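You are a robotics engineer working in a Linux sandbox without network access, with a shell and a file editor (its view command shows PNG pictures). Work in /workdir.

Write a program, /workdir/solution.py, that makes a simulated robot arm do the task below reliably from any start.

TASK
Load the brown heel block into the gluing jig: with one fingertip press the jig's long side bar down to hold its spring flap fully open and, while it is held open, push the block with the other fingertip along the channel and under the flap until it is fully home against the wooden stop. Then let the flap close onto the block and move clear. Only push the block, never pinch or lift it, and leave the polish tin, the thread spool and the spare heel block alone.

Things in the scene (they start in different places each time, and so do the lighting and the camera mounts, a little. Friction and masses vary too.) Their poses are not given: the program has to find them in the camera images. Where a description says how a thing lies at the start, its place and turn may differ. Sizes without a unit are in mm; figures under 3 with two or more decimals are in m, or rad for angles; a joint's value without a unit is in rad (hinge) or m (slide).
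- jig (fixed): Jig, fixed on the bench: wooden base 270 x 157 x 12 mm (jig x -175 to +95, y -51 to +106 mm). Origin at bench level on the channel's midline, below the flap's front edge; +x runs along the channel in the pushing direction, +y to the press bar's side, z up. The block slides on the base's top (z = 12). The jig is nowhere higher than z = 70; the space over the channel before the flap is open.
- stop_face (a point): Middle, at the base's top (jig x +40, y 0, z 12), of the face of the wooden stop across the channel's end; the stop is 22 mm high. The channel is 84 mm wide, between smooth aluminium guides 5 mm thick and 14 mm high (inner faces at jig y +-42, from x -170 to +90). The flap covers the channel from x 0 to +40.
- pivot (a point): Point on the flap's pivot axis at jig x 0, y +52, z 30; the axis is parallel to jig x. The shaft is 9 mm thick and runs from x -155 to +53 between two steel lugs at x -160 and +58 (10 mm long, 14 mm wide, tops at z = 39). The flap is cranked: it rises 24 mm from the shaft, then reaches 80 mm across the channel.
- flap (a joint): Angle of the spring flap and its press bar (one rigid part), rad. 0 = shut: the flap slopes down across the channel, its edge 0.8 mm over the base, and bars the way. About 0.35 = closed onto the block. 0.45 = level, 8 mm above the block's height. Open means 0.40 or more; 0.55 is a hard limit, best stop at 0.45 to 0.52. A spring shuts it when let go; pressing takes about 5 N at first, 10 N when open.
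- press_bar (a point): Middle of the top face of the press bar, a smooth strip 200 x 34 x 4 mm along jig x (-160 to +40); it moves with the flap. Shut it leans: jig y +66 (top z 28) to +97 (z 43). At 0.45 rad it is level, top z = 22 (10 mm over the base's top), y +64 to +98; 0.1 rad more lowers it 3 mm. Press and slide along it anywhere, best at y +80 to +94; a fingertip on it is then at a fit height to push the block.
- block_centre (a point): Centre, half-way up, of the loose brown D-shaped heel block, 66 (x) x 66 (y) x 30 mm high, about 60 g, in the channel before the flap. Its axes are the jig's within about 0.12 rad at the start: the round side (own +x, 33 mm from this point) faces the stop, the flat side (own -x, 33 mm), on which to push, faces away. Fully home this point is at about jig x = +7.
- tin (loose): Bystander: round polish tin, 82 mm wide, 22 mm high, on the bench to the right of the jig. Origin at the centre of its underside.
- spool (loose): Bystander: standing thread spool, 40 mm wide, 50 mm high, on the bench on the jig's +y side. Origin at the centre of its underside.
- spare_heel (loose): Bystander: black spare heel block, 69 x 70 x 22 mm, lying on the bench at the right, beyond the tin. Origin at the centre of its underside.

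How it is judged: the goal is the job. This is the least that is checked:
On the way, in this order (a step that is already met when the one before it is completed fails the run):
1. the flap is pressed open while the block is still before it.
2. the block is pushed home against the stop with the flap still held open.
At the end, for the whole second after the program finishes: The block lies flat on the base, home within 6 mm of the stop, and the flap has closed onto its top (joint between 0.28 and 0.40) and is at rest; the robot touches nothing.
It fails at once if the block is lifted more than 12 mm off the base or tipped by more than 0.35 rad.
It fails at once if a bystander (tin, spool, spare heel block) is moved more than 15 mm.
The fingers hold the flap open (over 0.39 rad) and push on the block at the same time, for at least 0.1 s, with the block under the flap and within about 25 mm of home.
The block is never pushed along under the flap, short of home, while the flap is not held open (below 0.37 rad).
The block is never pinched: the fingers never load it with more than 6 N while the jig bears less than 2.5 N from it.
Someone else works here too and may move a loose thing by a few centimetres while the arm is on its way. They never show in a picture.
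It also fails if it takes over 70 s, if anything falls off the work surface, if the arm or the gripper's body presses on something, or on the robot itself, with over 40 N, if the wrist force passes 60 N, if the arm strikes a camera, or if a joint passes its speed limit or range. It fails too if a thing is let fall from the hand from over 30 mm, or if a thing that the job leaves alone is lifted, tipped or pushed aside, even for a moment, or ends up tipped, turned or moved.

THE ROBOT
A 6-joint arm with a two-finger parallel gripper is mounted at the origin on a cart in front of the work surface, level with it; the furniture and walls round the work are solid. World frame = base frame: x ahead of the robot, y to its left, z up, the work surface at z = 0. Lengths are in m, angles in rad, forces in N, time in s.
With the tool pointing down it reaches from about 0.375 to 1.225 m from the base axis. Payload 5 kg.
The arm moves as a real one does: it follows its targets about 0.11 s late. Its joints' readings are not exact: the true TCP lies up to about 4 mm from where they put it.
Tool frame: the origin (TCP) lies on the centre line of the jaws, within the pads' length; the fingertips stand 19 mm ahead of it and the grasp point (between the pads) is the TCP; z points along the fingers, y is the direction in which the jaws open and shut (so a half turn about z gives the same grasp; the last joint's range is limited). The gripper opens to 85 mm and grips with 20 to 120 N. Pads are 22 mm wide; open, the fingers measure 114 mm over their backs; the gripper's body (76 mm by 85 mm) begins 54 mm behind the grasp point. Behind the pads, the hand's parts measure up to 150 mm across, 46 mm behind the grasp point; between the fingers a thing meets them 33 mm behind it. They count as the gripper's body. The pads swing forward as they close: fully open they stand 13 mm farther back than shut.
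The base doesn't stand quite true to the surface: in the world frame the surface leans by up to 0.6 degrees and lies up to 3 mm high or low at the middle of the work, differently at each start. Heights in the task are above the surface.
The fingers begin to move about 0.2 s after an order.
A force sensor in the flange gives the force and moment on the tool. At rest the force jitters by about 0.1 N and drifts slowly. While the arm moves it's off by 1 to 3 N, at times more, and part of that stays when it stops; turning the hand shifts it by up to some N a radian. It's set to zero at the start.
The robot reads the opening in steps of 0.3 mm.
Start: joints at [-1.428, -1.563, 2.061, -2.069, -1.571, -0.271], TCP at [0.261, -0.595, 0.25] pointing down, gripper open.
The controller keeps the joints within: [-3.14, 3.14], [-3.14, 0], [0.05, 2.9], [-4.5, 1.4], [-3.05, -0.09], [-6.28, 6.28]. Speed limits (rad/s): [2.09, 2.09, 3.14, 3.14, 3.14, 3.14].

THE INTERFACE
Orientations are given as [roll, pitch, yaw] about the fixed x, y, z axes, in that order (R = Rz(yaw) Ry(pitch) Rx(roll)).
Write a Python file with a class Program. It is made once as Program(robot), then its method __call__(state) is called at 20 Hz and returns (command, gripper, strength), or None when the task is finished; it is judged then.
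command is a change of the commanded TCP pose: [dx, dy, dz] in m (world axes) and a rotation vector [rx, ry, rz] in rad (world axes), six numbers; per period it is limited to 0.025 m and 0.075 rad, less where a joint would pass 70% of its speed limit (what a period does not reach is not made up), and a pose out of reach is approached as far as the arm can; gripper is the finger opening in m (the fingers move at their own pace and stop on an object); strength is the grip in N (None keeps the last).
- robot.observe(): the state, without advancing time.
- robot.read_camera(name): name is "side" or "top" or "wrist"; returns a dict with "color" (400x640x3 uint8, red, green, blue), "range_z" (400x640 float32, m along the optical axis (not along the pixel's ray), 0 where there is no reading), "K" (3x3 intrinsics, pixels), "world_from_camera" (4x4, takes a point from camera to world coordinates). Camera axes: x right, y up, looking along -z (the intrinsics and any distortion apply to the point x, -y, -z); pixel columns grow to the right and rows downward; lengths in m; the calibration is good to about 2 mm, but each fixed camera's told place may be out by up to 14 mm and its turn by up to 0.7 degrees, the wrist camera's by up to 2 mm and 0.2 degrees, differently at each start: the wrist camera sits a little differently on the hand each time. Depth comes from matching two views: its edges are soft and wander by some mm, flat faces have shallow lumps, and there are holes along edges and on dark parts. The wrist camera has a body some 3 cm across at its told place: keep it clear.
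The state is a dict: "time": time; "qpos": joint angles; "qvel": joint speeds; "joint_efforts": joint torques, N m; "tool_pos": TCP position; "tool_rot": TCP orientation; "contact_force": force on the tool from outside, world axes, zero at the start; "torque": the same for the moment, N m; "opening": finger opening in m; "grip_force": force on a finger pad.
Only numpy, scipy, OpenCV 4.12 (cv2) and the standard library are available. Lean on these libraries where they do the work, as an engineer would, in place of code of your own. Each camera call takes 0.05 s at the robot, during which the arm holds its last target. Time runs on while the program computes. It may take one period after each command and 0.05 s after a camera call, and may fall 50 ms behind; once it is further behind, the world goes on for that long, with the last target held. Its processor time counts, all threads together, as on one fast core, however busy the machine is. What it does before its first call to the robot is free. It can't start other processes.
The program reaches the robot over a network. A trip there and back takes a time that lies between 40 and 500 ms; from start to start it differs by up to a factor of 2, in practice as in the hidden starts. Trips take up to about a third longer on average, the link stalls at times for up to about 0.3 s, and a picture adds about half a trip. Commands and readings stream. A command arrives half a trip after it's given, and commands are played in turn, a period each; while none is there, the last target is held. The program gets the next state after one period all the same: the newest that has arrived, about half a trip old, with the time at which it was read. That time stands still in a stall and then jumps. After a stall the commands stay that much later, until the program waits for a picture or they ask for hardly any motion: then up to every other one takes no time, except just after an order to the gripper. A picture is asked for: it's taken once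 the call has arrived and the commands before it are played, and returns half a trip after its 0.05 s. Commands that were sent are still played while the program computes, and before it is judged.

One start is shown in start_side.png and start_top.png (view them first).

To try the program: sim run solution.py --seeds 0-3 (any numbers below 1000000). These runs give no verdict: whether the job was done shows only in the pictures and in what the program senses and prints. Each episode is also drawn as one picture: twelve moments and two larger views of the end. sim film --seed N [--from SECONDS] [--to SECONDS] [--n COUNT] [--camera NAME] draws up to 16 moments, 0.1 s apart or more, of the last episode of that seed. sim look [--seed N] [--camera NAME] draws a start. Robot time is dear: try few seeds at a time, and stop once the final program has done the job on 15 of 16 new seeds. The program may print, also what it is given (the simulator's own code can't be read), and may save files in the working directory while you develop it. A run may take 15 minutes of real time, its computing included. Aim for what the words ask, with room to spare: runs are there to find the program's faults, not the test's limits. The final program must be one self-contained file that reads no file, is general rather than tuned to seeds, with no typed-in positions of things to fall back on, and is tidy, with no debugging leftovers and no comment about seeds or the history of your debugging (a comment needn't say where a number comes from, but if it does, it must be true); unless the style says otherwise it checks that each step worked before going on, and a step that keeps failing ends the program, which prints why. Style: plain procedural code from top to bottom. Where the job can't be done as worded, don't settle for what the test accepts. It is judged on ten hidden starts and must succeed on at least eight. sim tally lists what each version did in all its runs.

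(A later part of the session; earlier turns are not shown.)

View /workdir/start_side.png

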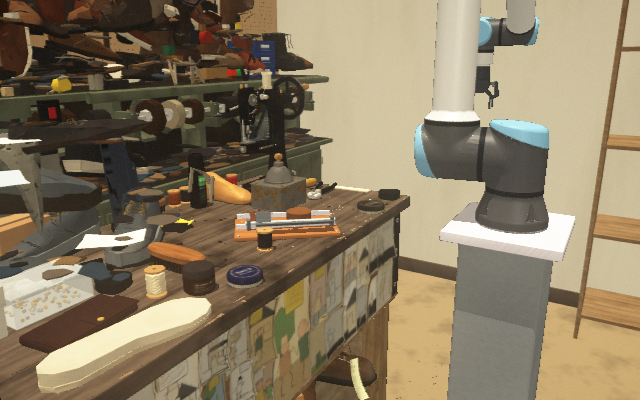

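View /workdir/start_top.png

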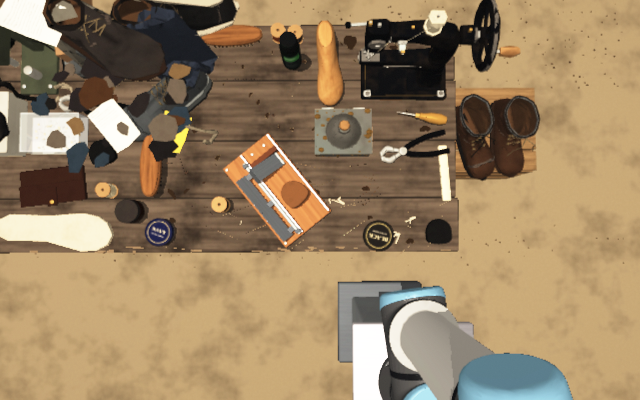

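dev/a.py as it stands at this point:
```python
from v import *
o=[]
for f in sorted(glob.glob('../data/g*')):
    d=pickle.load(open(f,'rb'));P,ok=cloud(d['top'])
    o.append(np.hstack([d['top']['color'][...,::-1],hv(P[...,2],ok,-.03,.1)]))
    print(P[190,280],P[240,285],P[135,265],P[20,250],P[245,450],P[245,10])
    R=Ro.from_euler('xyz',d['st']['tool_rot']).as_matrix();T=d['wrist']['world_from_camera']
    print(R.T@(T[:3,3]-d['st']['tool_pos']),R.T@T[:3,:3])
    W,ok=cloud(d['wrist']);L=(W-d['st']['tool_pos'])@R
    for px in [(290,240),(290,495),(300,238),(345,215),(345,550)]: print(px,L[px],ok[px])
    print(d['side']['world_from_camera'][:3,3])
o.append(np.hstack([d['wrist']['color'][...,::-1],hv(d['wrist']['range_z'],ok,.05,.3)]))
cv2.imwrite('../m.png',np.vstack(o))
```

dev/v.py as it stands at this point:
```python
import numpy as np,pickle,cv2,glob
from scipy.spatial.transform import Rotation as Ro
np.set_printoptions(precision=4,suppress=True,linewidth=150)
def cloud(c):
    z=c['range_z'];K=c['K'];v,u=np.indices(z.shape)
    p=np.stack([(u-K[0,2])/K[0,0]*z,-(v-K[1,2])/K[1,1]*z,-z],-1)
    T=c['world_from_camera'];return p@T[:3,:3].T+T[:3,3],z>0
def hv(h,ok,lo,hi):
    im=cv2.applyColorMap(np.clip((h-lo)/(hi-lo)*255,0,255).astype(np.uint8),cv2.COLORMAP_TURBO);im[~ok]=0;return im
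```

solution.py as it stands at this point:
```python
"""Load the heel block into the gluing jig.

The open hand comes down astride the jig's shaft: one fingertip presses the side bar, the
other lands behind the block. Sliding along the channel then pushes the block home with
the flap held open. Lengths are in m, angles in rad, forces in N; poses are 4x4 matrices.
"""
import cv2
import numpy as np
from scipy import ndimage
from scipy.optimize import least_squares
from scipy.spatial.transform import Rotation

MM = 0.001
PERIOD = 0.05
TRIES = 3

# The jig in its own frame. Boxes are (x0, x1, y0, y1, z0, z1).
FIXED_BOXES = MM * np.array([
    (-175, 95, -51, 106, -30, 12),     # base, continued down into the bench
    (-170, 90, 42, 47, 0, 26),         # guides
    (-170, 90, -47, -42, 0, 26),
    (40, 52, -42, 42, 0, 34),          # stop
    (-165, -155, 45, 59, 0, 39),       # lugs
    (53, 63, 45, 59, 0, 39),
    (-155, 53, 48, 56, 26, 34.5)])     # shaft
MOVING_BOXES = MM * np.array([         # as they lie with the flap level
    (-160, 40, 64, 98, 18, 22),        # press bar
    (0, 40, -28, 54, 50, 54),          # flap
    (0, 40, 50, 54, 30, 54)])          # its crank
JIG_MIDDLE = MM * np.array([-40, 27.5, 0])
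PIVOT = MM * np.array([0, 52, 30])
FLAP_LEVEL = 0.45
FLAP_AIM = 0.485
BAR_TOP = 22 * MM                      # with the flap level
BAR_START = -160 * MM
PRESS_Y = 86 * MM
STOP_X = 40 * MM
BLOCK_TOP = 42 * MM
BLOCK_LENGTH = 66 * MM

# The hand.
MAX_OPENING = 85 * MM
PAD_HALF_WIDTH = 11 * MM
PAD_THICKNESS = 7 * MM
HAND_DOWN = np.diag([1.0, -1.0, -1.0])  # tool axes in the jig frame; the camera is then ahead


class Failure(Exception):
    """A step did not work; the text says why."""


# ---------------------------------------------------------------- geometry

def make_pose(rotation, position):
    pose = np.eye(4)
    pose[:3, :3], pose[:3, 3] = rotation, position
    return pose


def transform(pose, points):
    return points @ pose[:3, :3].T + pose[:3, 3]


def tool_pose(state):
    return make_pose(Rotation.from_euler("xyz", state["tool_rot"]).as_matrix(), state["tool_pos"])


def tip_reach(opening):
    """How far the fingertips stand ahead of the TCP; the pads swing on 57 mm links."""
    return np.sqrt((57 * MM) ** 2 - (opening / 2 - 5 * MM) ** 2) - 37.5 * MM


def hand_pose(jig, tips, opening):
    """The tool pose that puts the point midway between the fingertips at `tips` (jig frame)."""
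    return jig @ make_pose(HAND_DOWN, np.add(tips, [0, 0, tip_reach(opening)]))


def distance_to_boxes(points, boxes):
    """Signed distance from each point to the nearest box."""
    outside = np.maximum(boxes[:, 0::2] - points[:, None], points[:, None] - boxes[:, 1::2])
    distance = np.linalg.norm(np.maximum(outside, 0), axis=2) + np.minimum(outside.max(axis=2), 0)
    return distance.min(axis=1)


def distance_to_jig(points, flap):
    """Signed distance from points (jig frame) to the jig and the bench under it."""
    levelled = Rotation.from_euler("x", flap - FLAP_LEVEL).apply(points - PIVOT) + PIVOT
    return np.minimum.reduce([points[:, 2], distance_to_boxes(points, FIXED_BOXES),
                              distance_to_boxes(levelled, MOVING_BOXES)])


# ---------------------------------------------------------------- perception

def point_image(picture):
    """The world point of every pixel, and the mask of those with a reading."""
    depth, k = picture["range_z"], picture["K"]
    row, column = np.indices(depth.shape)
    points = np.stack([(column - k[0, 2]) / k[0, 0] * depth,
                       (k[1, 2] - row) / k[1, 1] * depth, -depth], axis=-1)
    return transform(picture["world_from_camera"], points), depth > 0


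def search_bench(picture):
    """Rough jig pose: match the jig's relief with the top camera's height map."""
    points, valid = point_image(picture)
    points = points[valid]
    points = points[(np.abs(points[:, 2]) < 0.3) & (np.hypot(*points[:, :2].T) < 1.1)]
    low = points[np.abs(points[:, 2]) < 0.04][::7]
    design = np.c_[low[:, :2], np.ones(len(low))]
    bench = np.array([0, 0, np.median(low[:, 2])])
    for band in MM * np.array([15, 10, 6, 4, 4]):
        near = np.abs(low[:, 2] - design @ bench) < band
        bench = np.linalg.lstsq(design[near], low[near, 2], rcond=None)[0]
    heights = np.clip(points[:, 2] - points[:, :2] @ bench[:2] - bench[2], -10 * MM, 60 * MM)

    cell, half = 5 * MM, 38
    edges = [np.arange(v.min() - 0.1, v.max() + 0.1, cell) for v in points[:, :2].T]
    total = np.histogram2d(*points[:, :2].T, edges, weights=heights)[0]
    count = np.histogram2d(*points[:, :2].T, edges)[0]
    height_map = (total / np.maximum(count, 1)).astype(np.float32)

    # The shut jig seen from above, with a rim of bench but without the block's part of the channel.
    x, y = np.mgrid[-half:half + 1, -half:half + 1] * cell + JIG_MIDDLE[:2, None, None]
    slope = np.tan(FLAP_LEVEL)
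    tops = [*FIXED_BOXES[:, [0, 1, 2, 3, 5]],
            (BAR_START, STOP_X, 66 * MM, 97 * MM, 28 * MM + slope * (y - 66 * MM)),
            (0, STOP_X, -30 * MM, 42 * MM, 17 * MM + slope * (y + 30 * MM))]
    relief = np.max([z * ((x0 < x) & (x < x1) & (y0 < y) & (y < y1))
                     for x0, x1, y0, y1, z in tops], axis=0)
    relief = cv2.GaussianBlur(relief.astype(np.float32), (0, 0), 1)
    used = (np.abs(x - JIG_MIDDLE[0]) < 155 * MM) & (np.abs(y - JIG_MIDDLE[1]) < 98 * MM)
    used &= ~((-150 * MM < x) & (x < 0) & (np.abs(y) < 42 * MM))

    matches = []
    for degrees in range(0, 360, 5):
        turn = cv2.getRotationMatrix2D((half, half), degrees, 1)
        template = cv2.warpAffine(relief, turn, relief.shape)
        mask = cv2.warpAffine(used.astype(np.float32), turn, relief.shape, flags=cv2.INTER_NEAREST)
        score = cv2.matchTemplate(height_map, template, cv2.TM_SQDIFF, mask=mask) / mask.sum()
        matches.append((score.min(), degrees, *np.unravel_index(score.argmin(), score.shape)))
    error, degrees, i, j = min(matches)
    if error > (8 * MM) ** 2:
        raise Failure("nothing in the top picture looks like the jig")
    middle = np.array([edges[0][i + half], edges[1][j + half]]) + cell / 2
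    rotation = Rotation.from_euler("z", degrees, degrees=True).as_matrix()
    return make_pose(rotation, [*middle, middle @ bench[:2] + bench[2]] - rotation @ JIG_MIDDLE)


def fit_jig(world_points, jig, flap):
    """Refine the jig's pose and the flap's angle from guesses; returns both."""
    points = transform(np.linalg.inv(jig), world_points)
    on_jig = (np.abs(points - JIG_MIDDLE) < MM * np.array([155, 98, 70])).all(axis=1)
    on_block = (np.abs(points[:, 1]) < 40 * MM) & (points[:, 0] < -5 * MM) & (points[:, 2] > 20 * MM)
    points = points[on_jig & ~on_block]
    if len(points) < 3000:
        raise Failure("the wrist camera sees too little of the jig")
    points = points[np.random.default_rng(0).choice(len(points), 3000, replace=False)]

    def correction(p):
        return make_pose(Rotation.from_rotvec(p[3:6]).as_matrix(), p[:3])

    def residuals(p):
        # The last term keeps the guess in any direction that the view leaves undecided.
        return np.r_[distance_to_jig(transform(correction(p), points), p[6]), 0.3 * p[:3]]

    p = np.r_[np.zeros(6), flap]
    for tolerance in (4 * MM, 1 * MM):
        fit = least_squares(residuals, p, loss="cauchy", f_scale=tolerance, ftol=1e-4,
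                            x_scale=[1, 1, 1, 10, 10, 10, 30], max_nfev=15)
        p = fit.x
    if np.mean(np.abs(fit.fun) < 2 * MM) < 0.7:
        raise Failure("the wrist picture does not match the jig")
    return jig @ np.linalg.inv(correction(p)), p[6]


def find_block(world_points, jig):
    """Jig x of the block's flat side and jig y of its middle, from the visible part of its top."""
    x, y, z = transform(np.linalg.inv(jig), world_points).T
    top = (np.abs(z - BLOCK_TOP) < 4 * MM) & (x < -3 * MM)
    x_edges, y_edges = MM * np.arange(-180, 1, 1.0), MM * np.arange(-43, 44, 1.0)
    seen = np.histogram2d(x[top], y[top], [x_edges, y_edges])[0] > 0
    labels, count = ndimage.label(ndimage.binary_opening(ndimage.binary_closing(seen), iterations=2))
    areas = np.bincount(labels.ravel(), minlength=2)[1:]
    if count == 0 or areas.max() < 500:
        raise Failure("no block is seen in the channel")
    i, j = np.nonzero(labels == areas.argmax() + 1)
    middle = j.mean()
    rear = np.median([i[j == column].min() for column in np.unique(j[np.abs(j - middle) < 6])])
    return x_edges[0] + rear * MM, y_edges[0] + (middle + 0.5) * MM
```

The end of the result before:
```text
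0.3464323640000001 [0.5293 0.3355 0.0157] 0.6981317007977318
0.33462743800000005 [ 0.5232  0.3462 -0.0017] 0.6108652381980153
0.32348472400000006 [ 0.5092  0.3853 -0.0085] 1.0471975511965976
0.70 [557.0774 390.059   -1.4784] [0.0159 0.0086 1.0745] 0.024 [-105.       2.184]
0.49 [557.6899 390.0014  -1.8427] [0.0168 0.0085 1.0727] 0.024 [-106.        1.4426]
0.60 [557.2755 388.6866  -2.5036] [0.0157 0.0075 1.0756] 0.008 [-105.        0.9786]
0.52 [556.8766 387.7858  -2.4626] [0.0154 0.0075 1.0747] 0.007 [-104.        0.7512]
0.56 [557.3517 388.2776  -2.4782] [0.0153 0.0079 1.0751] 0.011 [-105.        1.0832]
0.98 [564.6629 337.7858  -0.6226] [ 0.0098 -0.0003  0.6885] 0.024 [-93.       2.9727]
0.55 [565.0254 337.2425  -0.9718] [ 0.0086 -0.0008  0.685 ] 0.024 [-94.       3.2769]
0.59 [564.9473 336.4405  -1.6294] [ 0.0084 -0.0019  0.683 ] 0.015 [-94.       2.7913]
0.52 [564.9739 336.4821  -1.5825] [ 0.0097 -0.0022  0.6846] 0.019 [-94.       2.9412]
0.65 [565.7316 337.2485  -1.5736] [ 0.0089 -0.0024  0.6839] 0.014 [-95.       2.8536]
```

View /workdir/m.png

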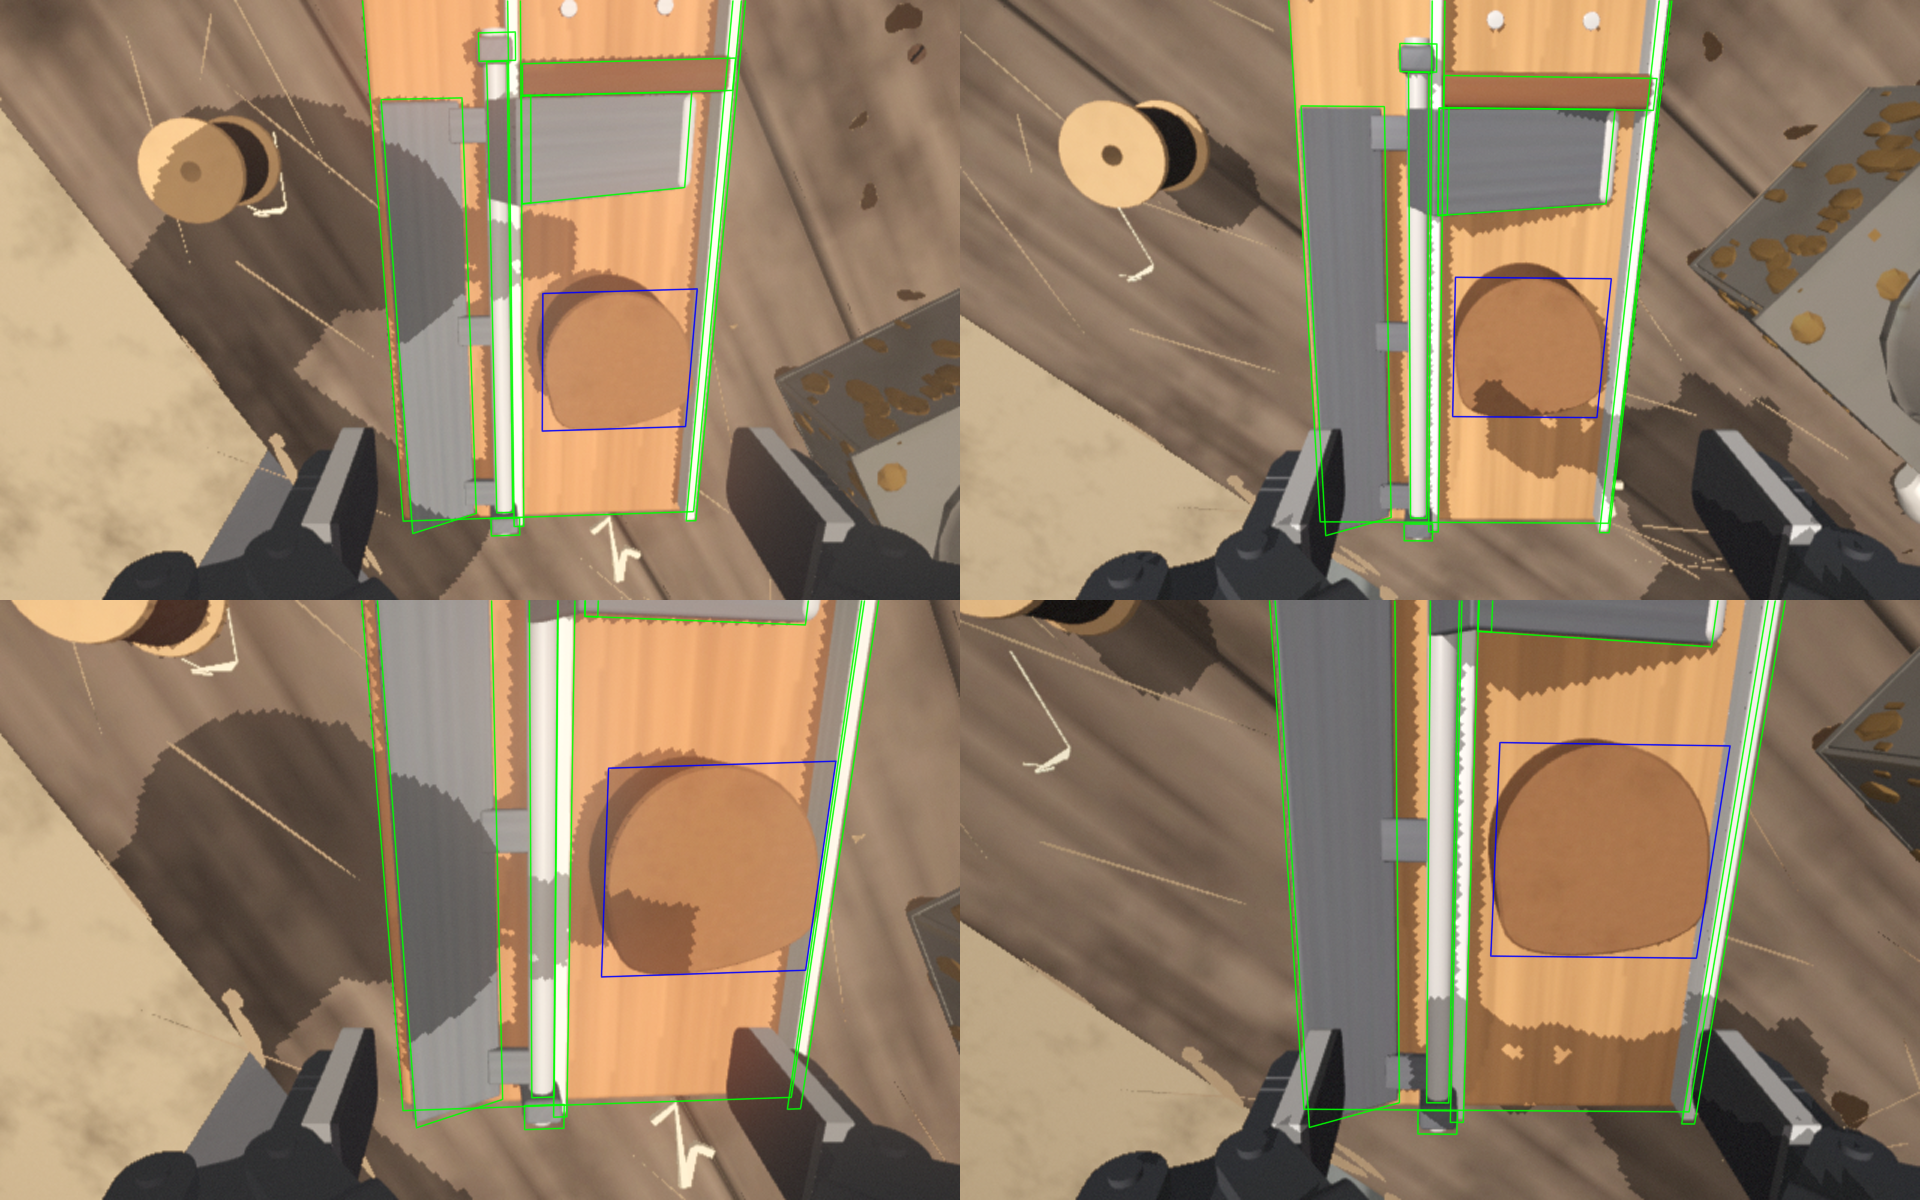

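```bash
cd /workdir; python3 - <<'E'
s=open('solution.py').read()
s=s.replace('import cv2\n','from types import SimpleNamespace\n\nimport cv2\n',1)
s=s.replace('''the camera is then ahead
''','''the camera is then ahead

FORCE_LIMIT = 25.0                     # any move near the jig is broken off beyond this
STOP_FORCE = 4.0                       # rise in the pushing force that marks the stop
''')
s+='''

# ---------------------------------------------------------------- moving and sensing
# These functions are generators: each value they yield is one period's command.
# `run` holds the robot, its newest state, the commanded pose and opening, the force
# sensor's zero, and the latest estimates of the jig's pose and the flap's angle.

def step_to(run, pose):
    turn = Rotation.from_matrix(pose[:3, :3] @ run.target[:3, :3].T).as_rotvec()
    shift = pose[:3, 3] - run.target[:3, 3]
    run.target = pose
    yield np.r_[shift, turn]


def hold(seconds):
    for _ in range(round(seconds / PERIOD)):
        yield np.zeros(6)


def load(run):
    """Force on the hand in jig axes."""
    return (run.state["contact_force"] - run.force_zero) @ run.jig[:3, :3]


def mean_load(run):
    samples = []
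    for _ in range(4):
        yield from hold(PERIOD)
        samples.append(load(run))
    return np.mean(samples, axis=0)


def lag(run):
    """How far the reported TCP is from the commanded one."""
    return np.linalg.norm(run.state["tool_pos"] - run.target[:3, 3])


def settle(run):
    """Wait until the arm reports that it is at rest on its target."""
    for _ in range(round(3 / PERIOD)):
        yield from hold(PERIOD)
        if lag(run) < 1.5 * MM and np.abs(run.state["qvel"]).max() < 0.004:
            return
    run.target = tool_pose(run.state)
    raise Failure("the arm did not reach its target")


def eased_steps(seconds):
    count = int(np.ceil(max(seconds, 0.4) / PERIOD))
    return 0.5 - 0.5 * np.cos(np.pi * np.arange(1, count + 1) / count)


def swing(run, goal):
    """Go to `goal` on an arc about the robot's base, gaining height first."""
    start = run.target
    a, b = (np.array([np.hypot(x, y), np.arctan2(y, x), z]) for x, y, z in (start[:3, 3], goal[:3, 3]))
    base_turn = Rotation.from_euler("z", b[1] - a[1])
    hand_turn = (base_turn.inv() * Rotation.from_matrix(goal[:3, :3] @ start[:3, :3].T)).as_rotvec()
    for u in eased_steps((abs(b[1] - a[1]) + np.linalg.norm(hand_turn)) / 0.6 + 1):
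        radius, bearing, z = a + u * (b - a)
        turn = Rotation.from_euler("z", bearing - a[1]) * Rotation.from_rotvec(u * hand_turn)
        position = [radius * np.cos(bearing), radius * np.sin(bearing), z]
        yield from step_to(run, make_pose(turn.as_matrix() @ start[:3, :3], position))
    yield from settle(run)


def tips_now(run):
    """Commanded point midway between the fingertips, in the jig frame."""
    return transform(np.linalg.inv(run.jig) @ run.target, np.array([0, 0, tip_reach(run.opening)]))


def move_tips(run, tips, speed, guarded=True):
    """Move the fingertips in a straight line to `tips` (jig frame) at a mean `speed`."""
    start, goal = run.target, hand_pose(run.jig, tips, run.opening)
    shift = goal[:3, 3] - start[:3, 3]
    turn = Rotation.from_matrix(goal[:3, :3] @ start[:3, :3].T).as_rotvec()
    for u in eased_steps(max(np.linalg.norm(shift) / speed, np.linalg.norm(turn) / 0.3)):
        if guarded and np.linalg.norm(load(run)) > FORCE_LIMIT:
            raise Failure("the hand met an unexpected resistance")
        rotation = Rotation.from_rotvec(u * turn).as_matrix() @ start[:3, :3]
        yield from step_to(run, make_pose(rotation, start[:3, 3] + u * shift))
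    yield from settle(run)


def look(run, flap_guess):
    """Update the jig and flap from a wrist picture; returns the block's rear x and middle y."""
    yield from hold(0.15)
    points, valid = point_image(run.robot.read_camera("wrist"))
    in_tool = transform(np.linalg.inv(run.target), points)
    hand = valid & (in_tool[..., 2] < tip_reach(run.opening) + 8 * MM) & (np.abs(in_tool[..., 0]) < 20 * MM)
    points = points[valid & ~ndimage.binary_dilation(hand, iterations=6)]
    run.jig, run.flap = fit_jig(points, run.jig, flap_guess)
    return find_block(points, run.jig)


# ---------------------------------------------------------------- the job

def line_up(run, block):
    """Hover with one fingertip over the bar and the other just behind the block's middle."""
    for _ in range(TRIES + 1):
        rear, middle = block
        x = max(rear - PAD_HALF_WIDTH - 10 * MM, BAR_START)
        run.opening = min(PRESS_Y - middle - PAD_THICKNESS, MAX_OPENING)
        y = PRESS_Y - (run.opening + PAD_THICKNESS) / 2
        yield from move_tips(run, [x, y, 55 * MM], 0.09, guarded=False)
        block = yield from look(run, run.flap)
        gap = block[0] - tips_now(run)[0] - PAD_HALF_WIDTH
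        if 3 * MM < gap < 15 * MM and abs(block[1] - middle) < 3 * MM:
            return np.array([x, y])
    raise Failure("could not line up behind the block")


def trim_flap(run):
    """Correct the fingertip's height until the camera shows the flap properly open."""
    for _ in range(TRIES + 1):
        yield from look(run, FLAP_AIM)
        if abs(run.flap - FLAP_AIM) < 0.015:
            return
        drop = np.clip((FLAP_AIM - run.flap) * (PRESS_Y - PIVOT[1]), -3 * MM, 3 * MM)
        yield from move_tips(run, tips_now(run) - [0, 0, drop], 0.005)
    raise Failure(f"the flap stays at {run.flap:.2f} rad")


def open_flap(run, place):
    run.force_zero = run.force_zero + run.jig[:3, :3] @ (yield from mean_load(run))
    yield from move_tips(run, [*place, BAR_TOP + 2 * MM], 0.015)
    if (yield from mean_load(run))[2] < 3:
        raise Failure("the fingertip does not feel the press bar")
    yield from trim_flap(run)


def push_home(run):
    """Slide along the bar, pushing the block, until the stop is felt."""
    home = STOP_X - BLOCK_LENGTH - PAD_HALF_WIDTH
    for x in (home - STOP_X - 5 * MM, home - 7 * MM):   # just before the flap, just before the stop
        if x > tips_now(run)[0]:
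            yield from move_tips(run, [x, *tips_now(run)[1:]], 0.02)
            yield from trim_flap(run)

    creep = make_pose(np.eye(3), run.jig[:3, 0] * 2 * MM * PERIOD)
    resistance = []
    while tips_now(run)[0] < home + 7 * MM:
        clock = run.state["time"]
        yield from step_to(run, creep @ run.target)
        resistance.append(-load(run)[0])
        if np.linalg.norm(load(run)) > FORCE_LIMIT:
            raise Failure("the hand met an unexpected resistance")
        if len(resistance) > 20 and resistance[-1] > np.median(resistance[10:]) + STOP_FORCE:
            yield from hold(0.3)
            return
        if run.state["time"] == clock:     # the link has stalled: don't run ahead of the readings
            yield from hold(PERIOD)
    raise Failure("the stop was not felt")


def let_go(run):
    """Ease off the block, let the flap down gently and rise clear of the jig."""
    x, y, z = tips_now(run)
    x = max(x - 4 * MM, BAR_START)
    yield from move_tips(run, [x, y, z], 0.008, guarded=False)
    yield from move_tips(run, [x, y, max(z, 33 * MM)], 0.008, guarded=False)
    yield from move_tips(run, [x, y, 130 * MM], 0.06, guarded=False)


def load_jig(run):
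    run.jig = search_bench(run.robot.read_camera("top"))
    yield from swing(run, hand_pose(run.jig, MM * np.array([-40, 30, 220]), run.opening))
    yield from look(run, 0.0)
    yield from move_tips(run, MM * np.array([-55, 40, 130]), 0.09, guarded=False)
    block = yield from look(run, 0.0)

    for _ in range(TRIES):
        try:
            place = yield from line_up(run, block)
            yield from open_flap(run, place)
            yield from push_home(run)
        except Failure as failure:
            print(f"Backing off: {failure}.")
        yield from let_go(run)
        block = yield from look(run, 0.35 if block[0] > -50 * MM or tips_now(run)[0] > -65 * MM else 0.0)
        shortfall = STOP_X - BLOCK_LENGTH - block[0]
        result = f"block {shortfall / MM:.1f} mm short of the stop, flap at {run.flap:.2f} rad"
        if shortfall < 4 * MM and 0.28 < run.flap < 0.40:
            print(f"Done: {result}.")
            return
        print(f"Not loaded: {result}.")
    raise Failure(f"the jig is not loaded after {TRIES} tries")


class Program:
    def __init__(self, robot):
        state = robot.observe()
        self.run = SimpleNamespace(robot=robot, state=state, target=tool_pose(state), opening=MAX_OPENING,
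                                   force_zero=np.zeros(3), jig=None, flap=0.0)
        self.commands = load_jig(self.run)

    def __call__(self, state):
        self.run.state = state
        try:
            return next(self.commands), self.run.opening, None
        except StopIteration:
            return None
        except Failure as failure:
            print(f"Giving up: {failure}.")
            return None
'''
open('solution.py','w').write(s)
E
cat > dev/hook.py <<'E'

import pickle as _pk
_P=Program;_look=look;_LOG=dict(t=[],pics=[])
def look(run,g):
    b=yield from _look(run,g)
    print('t=%.1f look tips'%run.state['time'],(tips_now(run)*1e3).round(1),'flap %.3f'%run.flap,'blk',(np.array(b)*1e3).round(1),'jig',(run.jig[:3,3]*1e3).round(1),Rotation.from_matrix(run.jig[:3,:3]).as_euler('xyz').round(3),'F',load(run).round(1),'op %.1f'%(run.state['opening']*1e3))
    _LOG['pics'][-1].update(jig=run.jig,flap=run.flap,block=b,target=run.target,opening=run.opening)
    return b
class _R:
    def __init__(s,r): s.r=r
    def observe(s): return s.r.observe()
    def read_camera(s,n):
        c=s.r.read_camera(n);_LOG['pics'].append(c);return c
class Program(_P):
    def __init__(s,r): super().__init__(_R(r))
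    def __call__(s,st):
        o=super().__call__(st);r=s.run
        if r.jig is not None:
            m=transform(np.linalg.inv(r.jig)@tool_pose(st),np.array([0,0,tip_reach(r.opening)]))
            _LOG['t'].append([st['time'],*tips_now(r)*1e3,*m*1e3,*load(r),st['opening']*1e3,np.abs(st['qvel']).max()])
        if o is None:
            n='/workdir/data/r%d.pkl'%int(_LOG['pics'][0]['world_from_camera'][0,3]*1e6);print(n);_pk.dump(_LOG,open(n,'wb'))
        return o
E
cat solution.py dev/hook.py > dev/t.py; sim run dev/t.py --seeds 1
```

```text
seed 1: ran (31.82 s, 1.67 s of it while the program computed)
  peaks (forces smoothed over 0.04 s; joint_speed as a share of its limit): {'wrist_N': 16.42, 'joint_speed': 0.29}
  printed:
    t=5.5 look tips [-28.7  45.8 212.3] flap 0.024 blk [-107.     1.6] jig [557.2 390.2  -1.7] [0.016 0.008 1.078] F [10.4  7.4  0.4] op 84.9
    t=7.3 look tips [-55.   40.7 130.2] flap 0.023 blk [-107.     1.3] jig [557.8 389.8  -1.9] [0.017 0.008 1.075] F [10.2  8.   0.2] op 84.9
    t=9.2 look tips [-127.3   44.    55.8] flap -0.001 blk [-106.     0.3] jig [557.6 389.2  -2.6] [0.015 0.008 1.077] F [10.5  8.2  0.1] op 77.8
    t=12.3 look tips [-127.5   44.    24.2] flap 0.286 blk [-102.     1.8] jig [557.7 388.5  -2.8] [0.016 0.008 1.076] F [ 0.4 -1.3  7.8] op 77.8
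    t=13.6 look tips [-128.5   43.8   21.2] flap 0.475 blk [-104.     2.5] jig [558.4 389.2  -2.8] [0.015 0.008 1.073] F [-1.2 -3.9 10.7] op 77.8
    t=16.5 look tips [-82.4  44.   20.9] flap 0.516 blk [-62.   -1.1] jig [557.7 391.2  -1.9] [0.013 0.003 1.095] F [-4.9  0.5  9.1] op 77.8
    t=17.6 look tips [-82.4  43.6  22. ] flap 0.484 blk [-61.   -1.3] jig [557.6 390.8  -2.1] [0.014 0.003 1.088] F [2.4 2.5 7.3] op 77.8
    t=20.1 look tips [-43.6  43.6  21.8] flap 0.491 blk [-23.  -3.] jig [557.3 391.2  -1.9] [0.012 0.004 1.102] F [-5.2  0.2  8.1] op 77.8
    t=30.2 look tips [-37.3  43.9 129.7] flap 0.373 blk [-25.   -7.7] jig [557.1 389.5  -1.8] [0.016 0.008 1.076] F [-0.3 -0.2 -0.6] op 77.8
    Done: block -1.0 mm short of the stop, flap at 0.37 rad.
    /workdir/data/r414267.pkl
seed 1 drawn, picture: /workdir/pics/film_6_1.png
1 run
```

View /workdir/pics/film_6_1.png

```bash
cd /workdir/dev; cat > d.py <<'E'
import sys;sys.path.insert(0,'..')
from v import *
from solution import *
L=pickle.load(open(sys.argv[1],'rb'));T=np.array(L['t'])
np.set_printoptions(precision=2,threshold=100000)
if len(sys.argv)>2: print(T[(T[:,0]>float(sys.argv[2]))&(T[:,0]<float(sys.argv[3]))][::int(sys.argv[4])])
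out=[]
for c in L['pics'][1:]:
    if 'jig' not in c: continue
    J,a=c['jig'],c['flap'];im=c['color'][...,::-1].copy()
    def pr(p):
        q=transform(np.linalg.inv(c['world_from_camera'])@J,np.array(p));K=c['K']
        return (int((K[0,2]+K[0,0]*q[0]/-q[2])*16),int((K[1,2]-K[1,1]*q[1]/-q[2])*16))
    for k,b in enumerate([*FIXED_BOXES,*MOVING_BOXES]):
        cs=np.array([(b[0],b[2],b[5]),(b[1],b[2],b[5]),(b[1],b[3],b[5]),(b[0],b[3],b[5])])
        if k>=len(FIXED_BOXES): cs=Ro.from_euler('x',.45-a).apply(cs-PIVOT)+PIVOT
        cv2.polylines(im,[np.array([pr(p) for p in cs])],True,(0,255,0),1,cv2.LINE_AA,4)
    out.append(im)
out=out[-9:]
while len(out)%3: out.append(out[0]*0)
cv2.imwrite('../m.png',np.vstack([np.hstack(out[i:i+3]) for i in range(0,len(out),3)]))
E
python3 d.py ../data/r414267.pkl 9 29 3
```

View /workdir/m.png

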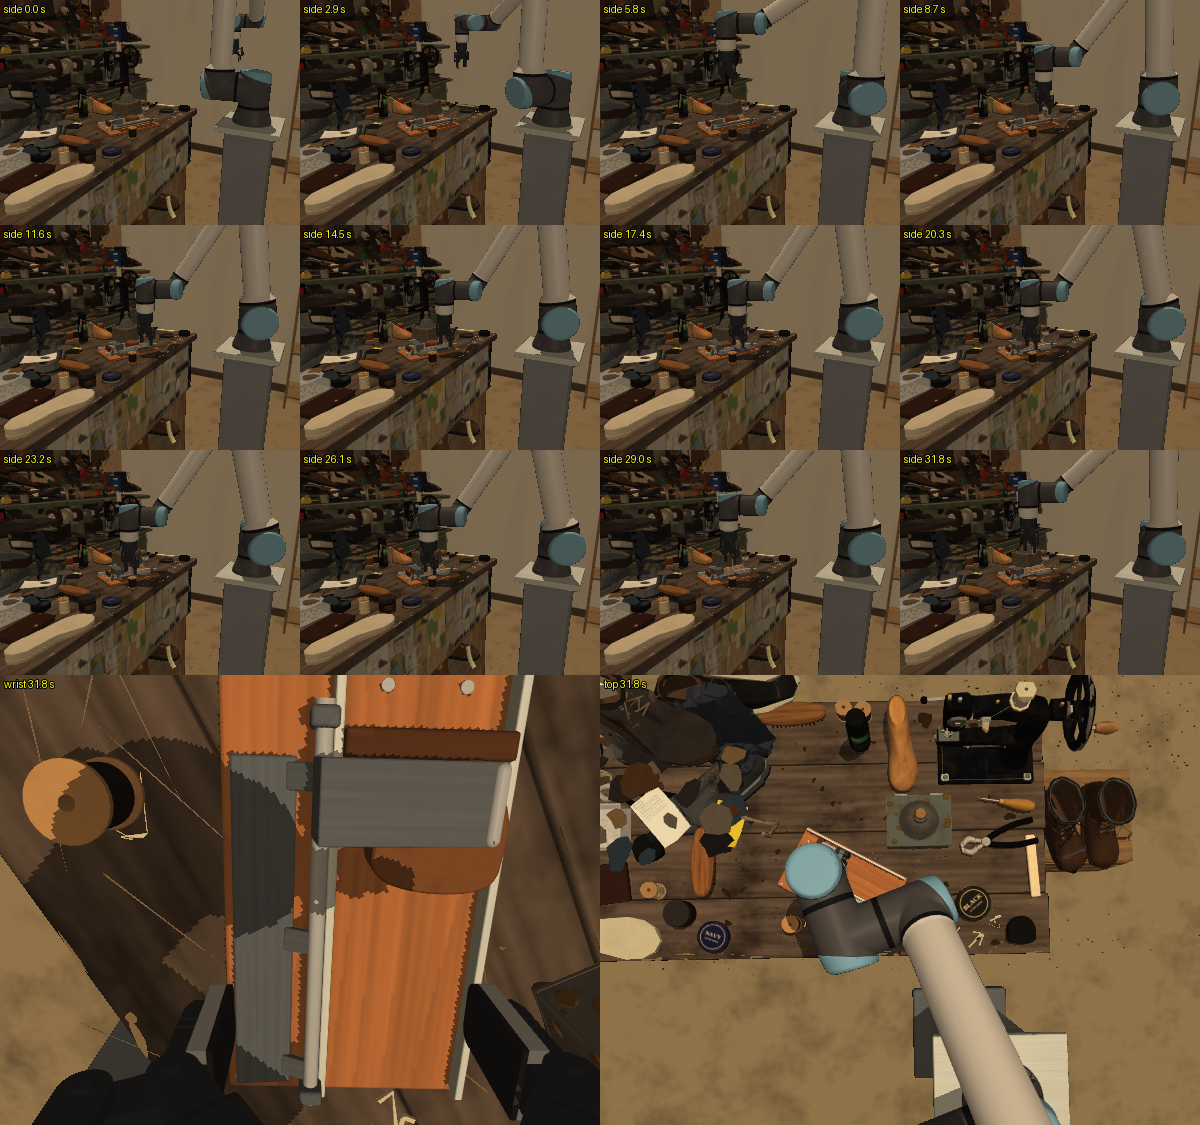

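```text
[[   9.05 -128.     43.66   55.   -128.     43.69   55.     10.39    8.08    0.15   77.79    0.  ]
 [   9.2  -127.3    43.95   55.75 -127.3    43.95   55.76   10.49    8.22    0.06   77.79    0.  ]
 [   9.63 -127.3    43.95   55.75 -127.3    43.95   55.75   10.81    7.84   -0.09   77.79    0.  ]
 [   9.78 -127.31   43.95   55.37 -127.31   43.96   55.74    0.12   -0.39   -0.04   77.79    0.  ]
 [   9.93 -127.33   43.94   54.25 -127.29   43.94   55.57    0.49   -0.16    0.25   77.79    0.01]
 [  10.08 -127.37   43.92   52.44 -127.31   43.93   54.75    0.08   -0.63    0.53   77.79    0.02]
 [  10.23 -127.43   43.9    50.03 -127.34   43.92   53.23   -0.31   -0.36    0.82   77.79    0.03]
 [  10.38 -127.49   43.87   47.14 -127.39   43.9    51.07   -0.16   -0.6     0.46   77.79    0.04]
 [  10.53 -127.56   43.84   43.89 -127.46   43.88   48.37   -0.16   -0.48   -0.09   77.79    0.05]
 [  10.68 -127.64   43.81   40.46 -127.52   43.85   45.26   -0.85   -0.11    0.41   77.79    0.06]
 [  10.83 -127.71   43.78   36.99 -127.6    43.83   41.89   -0.03    0.2     0.21   77.79    0.06]
 [  10.98 -127.79   43.75   33.67 -127.5    43.6    38.64   -0.57   -0.21    5.74   77.79    0.06]
 [  11.13 -127.85   43.72   30.64 -127.5    43.54   35.32    0.1     0.57    6.03   77.79    0.06]
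 [  11.28 -127.91   43.7    28.05 -127.54   43.54   32.34    0.48    1.15    6.3    77.79    0.05]
 [  11.43 -127.96   43.68   26.03 -127.55   43.5    29.43    0.58    1.49    6.51   77.79    0.05]
 [  11.58 -127.99   43.67   24.67 -127.55   43.42   27.22    1.35    0.22    7.23   77.79    0.04]
 [  11.73 -128.     43.66   24.04 -127.53   43.3    25.65    0.94   -0.55    7.11   77.79    0.02]
 [  11.88 -128.     43.66   24.   -127.52   43.21   24.76    0.89   -0.78    7.6    77.79    0.01]
 [  12.03 -128.     43.66   24.   -127.52   43.18   24.52    0.67   -1.5     7.91   77.79    0.  ]
 [  12.18 -128.     43.66   24.   -127.52   43.19   24.49    0.52   -1.15    7.64   77.79    0.  ]
 [  12.33 -127.47   43.96   24.13 -126.98   43.47   24.67    0.41   -1.26    7.84   77.79    0.  ]
 [  12.78 -127.47   43.96   23.52 -126.98   43.47   24.65    0.7    -1.15    7.69   77.79    0.  ]
 [  12.93 -127.47   43.96   22.49 -126.97   43.44   24.28    0.36   -1.87    8.27   77.79    0.01]
 [  13.07 -127.47   43.96   21.55 -126.94   43.35   23.48    0.44   -2.1     8.92   77.79    0.02]
 [  13.22 -127.47   43.96   21.17 -126.92   43.24   22.55   -0.8    -3.63    9.64   77.79    0.02]
 [  13.38 -127.47   43.96   21.17 -126.91   43.14   21.98   -0.82   -3.95   10.57   77.79    0.01]
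 [  13.52 -127.47   43.96   21.17 -126.91   43.12   21.87   -0.93   -3.85   10.9    77.79    0.  ]
 [  13.93 -128.02   43.82   21.23 -127.92   42.98   21.93   -1.1    -4.06   10.8    77.79    0.  ]
 [  14.08 -126.64   43.82   21.23 -127.77   43.07   21.87   -2.67   -3.49   10.68   77.79    0.01]
 [  14.23 -124.4    43.82   21.23 -127.02   43.35   21.64   -4.28   -1.35   10.09   77.79    0.01]
 [  14.38 -121.4    43.82   21.23 -125.25   43.55   21.51   -4.99    0.23    9.37   77.79    0.02]
 [  14.53 -117.75   43.82   21.23 -122.6    43.61   21.47   -4.68    0.64    8.63   77.79    0.03]
 [  14.68 -113.6    43.82   21.23 -119.21   43.62   21.47   -4.68    0.31    8.86   77.79    0.04]
 [  14.83 -109.11   43.82   21.23 -115.26   43.61   21.48   -4.58    0.27    8.92   77.79    0.04]
 [  14.98 -104.47   43.82   21.23 -110.91   43.62   21.47   -4.96    0.17    9.33   77.79    0.05]
 [  15.13  -99.85   43.82   21.23 -106.33   43.63   21.48   -5.46    0.29    9.3    77.79    0.05]
 [  15.28  -95.46   43.82   21.23 -101.7    43.62   21.48   -4.83    0.72    8.33   77.79    0.05]
 [  15.43  -91.46   43.82   21.23  -97.2    43.61   21.49   -5.31    0.28    9.88   77.79    0.05]
 [  15.53  -88.     43.82   21.23  -94.37   43.62   21.49   -4.83    0.65    8.82   77.79    0.05]
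 [  15.73  -85.24   43.82   21.23  -90.07   43.62   21.5    -4.67    0.54    8.61   77.79    0.03]
 [  15.88  -83.29   43.82   21.23  -87.2    43.63   21.49   -5.21    0.77    9.05   77.79    0.03]
 [  16.03  -82.21   43.82   21.23  -84.66   43.62   21.51   -5.65    1.05    8.99   77.79    0.02]
 [  16.18  -82.     43.82   21.23  -82.93   43.63   21.49   -4.83    0.77    9.21   77.79    0.01]
 [  16.33  -82.     43.82   21.23  -82.04   43.62   21.5    -4.89    0.42    9.31   77.79    0.  ]
 [  16.48  -82.     43.82   21.23  -81.92   43.63   21.5    -5.63    0.33    9.51   77.79    0.  ]
 [  16.92  -82.38   43.98   21.18  -82.31   43.78   21.12   -5.21    0.45    9.32   77.79    0.  ]
 [  17.07  -82.38   43.98   21.75  -82.26   43.74   21.3    -3.5     1.09    8.09   77.79    0.05]
 [  17.22  -82.38   43.98   21.9   -82.     43.77   21.9     1.26    2.48    7.58   77.79    0.07]
 [  17.37  -82.38   43.98   21.9   -81.86   43.75   22.31    1.9     1.88    7.1    77.79    0.02]
 [  17.52  -82.38   43.98   21.9   -81.84   43.75   22.36    2.27    2.1     7.26   77.79    0.  ]
 [  17.9   -82.11   43.56   21.96  -81.83   43.34   22.42    2.33    2.37    7.01   77.79    0.  ]
 [  18.05  -80.82   43.56   21.96  -81.73   43.42   22.4     0.86    2.38    7.95   77.79    0.  ]
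 [  18.2   -78.51   43.56   21.96  -81.29   43.43   22.21   -4.65    0.36    8.94   77.79    0.01]
 [  18.35  -75.31   43.56   21.96  -79.42   43.37   22.22   -4.59   -0.07    8.76   77.79    0.03]
 [  18.5   -71.4    43.56   21.96  -76.58   43.36   22.22   -4.96    0.72    8.99   77.79    0.04]
 [  18.65  -67.02   43.56   21.96  -72.97   43.36   22.22   -4.55    0.28    8.28   77.79    0.05]
 [  18.8   -62.41   43.56   21.96  -68.77   43.36   22.22   -4.7     0.01    8.32   77.79    0.05]
 [  18.95  -57.84   43.56   21.96  -64.24   43.36   22.23   -4.51   -0.29    8.     77.79    0.05]
 [  19.1   -53.59   43.56   21.96  -59.65   43.36   22.23   -4.34    0.3     8.12   77.79    0.05]
 [  19.25  -49.89   43.56   21.96  -55.25   43.35   22.24   -4.78   -0.5     9.16   77.79    0.05]
 [  19.4   -46.97   43.56   21.96  -51.32   43.35   22.24   -4.78   -0.63    8.12   77.79    0.04]
 [  19.55  -44.99   43.56   21.96  -48.05   43.35   22.24   -4.59    0.12    8.09   77.79    0.03]
 [  19.7   -44.06   43.56   21.96  -45.68   43.34   22.24   -5.29    0.31    8.84   77.79    0.02]
 [  19.85  -44.     43.56   21.96  -44.31   43.35   22.25   -4.89    0.24    8.38   77.79    0.01]
 [  20.    -44.     43.56   21.96  -43.92   43.35   22.25   -4.56    0.28    8.23   77.79    0.  ]
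 [  20.42  -43.42   43.64   21.79  -43.53   43.42   22.08   -4.86   -0.02    8.48   77.79    0.  ]
 [  20.57  -43.12   43.64   21.79  -43.42   43.42   22.07   -5.13    0.07    8.24   77.79    0.  ]
 [  20.72  -42.82   43.64   21.79  -43.14   43.42   22.08   -5.12   -0.04    8.33   77.79    0.  ]
 [  20.87  -42.52   43.64   21.79  -42.85   43.42   22.07   -5.36   -0.15    8.53   77.79    0.  ]
 [  21.02  -42.22   43.64   21.79  -42.54   43.42   22.08   -5.36    0.05    8.58   77.79    0.  ]
 [  21.17  -41.92   43.64   21.79  -42.25   43.42   22.08   -4.91    0.12    8.55   77.79    0.  ]
 [  21.31  -41.62   43.64   21.79  -41.96   43.41   22.08   -5.15   -0.09    8.59   77.79    0.  ]
 [  21.47  -41.32   43.64   21.79  -41.65   43.43   22.07   -5.05    0.07    8.31   77.79    0.  ]
 [  21.62  -41.02   43.64   21.79  -41.35   43.42   22.08   -4.8     0.4     8.73   77.79    0.  ]
 [  21.77  -40.72   43.64   21.79  -41.05   43.42   22.08   -4.86    0.21    8.74   77.79    0.  ]
 [  21.92  -40.42   43.64   21.79  -40.74   43.42   22.08   -4.77    0.24    8.72   77.79    0.  ]
 [  22.07  -40.12   43.64   21.79  -40.44   43.42   22.08   -4.52   -0.2     8.62   77.79    0.  ]
 [  22.22  -39.82   43.64   21.79  -40.15   43.43   22.08   -4.72    0.3     8.64   77.79    0.  ]
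 [  22.37  -39.52   43.64   21.79  -39.84   43.42   22.08   -4.67    0.24    8.63   77.79    0.  ]
 [  22.52  -39.22   43.64   21.79  -39.55   43.42   22.08   -5.04    0.12    8.67   77.79    0.  ]
 [  22.67  -38.92   43.64   21.79  -39.25   43.42   22.08   -4.8     0.02    8.5    77.79    0.  ]
 [  22.82  -38.62   43.64   21.79  -38.95   43.42   22.08   -4.79   -0.03    8.85   77.79    0.  ]
 [  22.97  -38.32   43.64   21.79  -38.64   43.43   22.08   -4.47    0.34    8.65   77.79    0.  ]
 [  23.12  -38.02   43.64   21.79  -38.34   43.42   22.08   -4.49    0.07    8.71   77.79    0.  ]
 [  23.27  -37.72   43.64   21.79  -38.04   43.42   22.09   -4.41    0.18    8.77   77.79    0.  ]
 [  23.42  -37.42   43.64   21.79  -37.74   43.42   22.08   -4.49    0.11    8.89   77.79    0.  ]
 [  23.57  -37.12   43.64   21.79  -37.44   43.42   22.08   -4.6     0.56    8.54   77.79    0.  ]
 [  23.72  -36.82   43.64   21.79  -37.15   43.42   22.08   -4.73    0.21    8.45   77.79    0.  ]
 [  23.87  -36.52   43.64   21.79  -36.85   43.42   22.08   -4.46    0.38    8.78   77.79    0.  ]
 [  24.02  -36.22   43.64   21.79  -36.55   43.42   22.08   -4.18    0.17    8.38   77.79    0.  ]
 [  24.17  -35.92   43.64   21.79  -36.24   43.42   22.09   -4.36    0.38    8.39   77.79    0.  ]
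 [  24.32  -35.62   43.64   21.79  -35.94   43.42   22.09   -5.06    0.02    8.33   77.79    0.  ]
 [  24.47  -35.32   43.64   21.79  -35.65   43.43   22.08   -4.67    0.4     8.7    77.79    0.  ]
 [  24.62  -35.02   43.64   21.79  -35.35   43.43   22.08   -4.53    0.22    8.26   77.79    0.  ]
 [  24.77  -34.72   43.64   21.79  -35.04   43.43   22.08   -4.55   -0.06    8.5    77.79    0.  ]
 [  24.92  -34.42   43.64   21.79  -34.74   43.42   22.08   -4.43    0.35    8.56   77.79    0.  ]
 [  25.07  -34.12   43.64   21.79  -34.44   43.43   22.08   -4.76   -0.1     8.45   77.79    0.  ]
 [  25.22  -33.82   43.64   21.79  -34.16   43.43   22.08   -4.82    0.14    8.7    77.79    0.  ]
 [  25.37  -33.52   43.64   21.79  -33.95   43.43   22.04   -7.12    0.15    9.74   77.79    0.  ]
 [  25.52  -33.42   43.64   21.79  -33.79   43.44   22.     -9.41    0.47   11.09   77.79    0.  ]
 [  25.67  -33.42   43.64   21.79  -33.69   43.44   21.98  -10.97    0.24   12.57   77.79    0.  ]
 [  25.82  -33.81   43.64   21.79  -33.69   43.45   21.97  -11.26    0.4    12.4    77.79    0.  ]
 [  25.97  -35.42   43.64   21.79  -33.81   43.36   22.     -7.89    0.01   11.03   77.79    0.02]
 [  26.12  -37.04   43.64   21.79  -34.37   43.34   22.23    1.3     0.51    7.3    77.79    0.05]
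 [  26.27  -37.42   43.64   21.79  -35.69   43.21   22.44    3.27   -0.16    7.82   77.79    0.04]
 [  26.42  -37.42   43.64   21.79  -36.56   43.17   22.47    3.15    0.36    7.69   77.79    0.01]
 [  26.57  -37.42   43.64   22.08  -36.66   43.17   22.48    3.83    0.18    7.69   77.79    0.  ]
 [  26.72  -37.42   43.64   22.93  -36.66   43.19   22.62    4.02    0.61    7.31   77.79    0.01]
 [  26.8   -37.42   43.64   24.25  -36.73   43.22   22.85    2.55    0.76    7.63   77.79    0.01]
 [  27.02  -37.42   43.64   25.89  -36.82   43.33   23.78    2.66    1.29    6.65   77.79    0.01]
 [  27.17  -37.42   43.64   27.7   -36.91   43.42   24.64    1.69    1.61    6.4    77.79    0.02]
 [  27.32  -37.42   43.64   29.47  -37.01   43.48   26.15    1.05    1.67    6.04   77.79    0.03]
 [  27.47  -37.42   43.64   31.02  -37.4    43.63   27.59   -0.49    0.34   -0.91   77.79    0.03]
 [  27.62  -37.42   43.64   32.2   -37.42   43.64   29.31   -0.03   -0.16   -0.24   77.79    0.03]
 [  27.77  -37.42   43.64   32.87  -37.41   43.63   30.88   -0.29    0.4    -0.37   77.79    0.02]
 [  27.92  -37.42   43.64   33.    -37.42   43.63   32.08   -0.29    0.36   -0.63   77.79    0.01]
 [  28.07  -37.42   43.64   33.    -37.41   43.62   32.82   -0.19   -0.09   -0.35   77.79    0.01]
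 [  28.22  -37.42   43.64   34.96  -37.42   43.64   33.      0.23    0.19   -0.62   77.79    0.  ]
 [  28.35  -37.42   43.64   40.7   -37.47   43.67   33.68   -0.08   -0.49   -0.76   77.79    0.03]
 [  28.52  -37.42   43.64   49.74  -37.47   43.67   37.96   -0.39   -0.69    0.01   77.79    0.08]
 [  28.67  -37.42   43.64   61.35  -37.47   43.68   45.31   -0.68   -0.06   -1.08   77.79    0.13]
 [  28.82  -37.42   43.64   74.6   -37.45   43.65   55.74    0.17   -0.1    -0.77   77.79    0.17]
 [  28.97  -37.42   43.64   88.4   -37.42   43.64   68.27   -0.7    -0.2    -0.64   77.79    0.19]]
```

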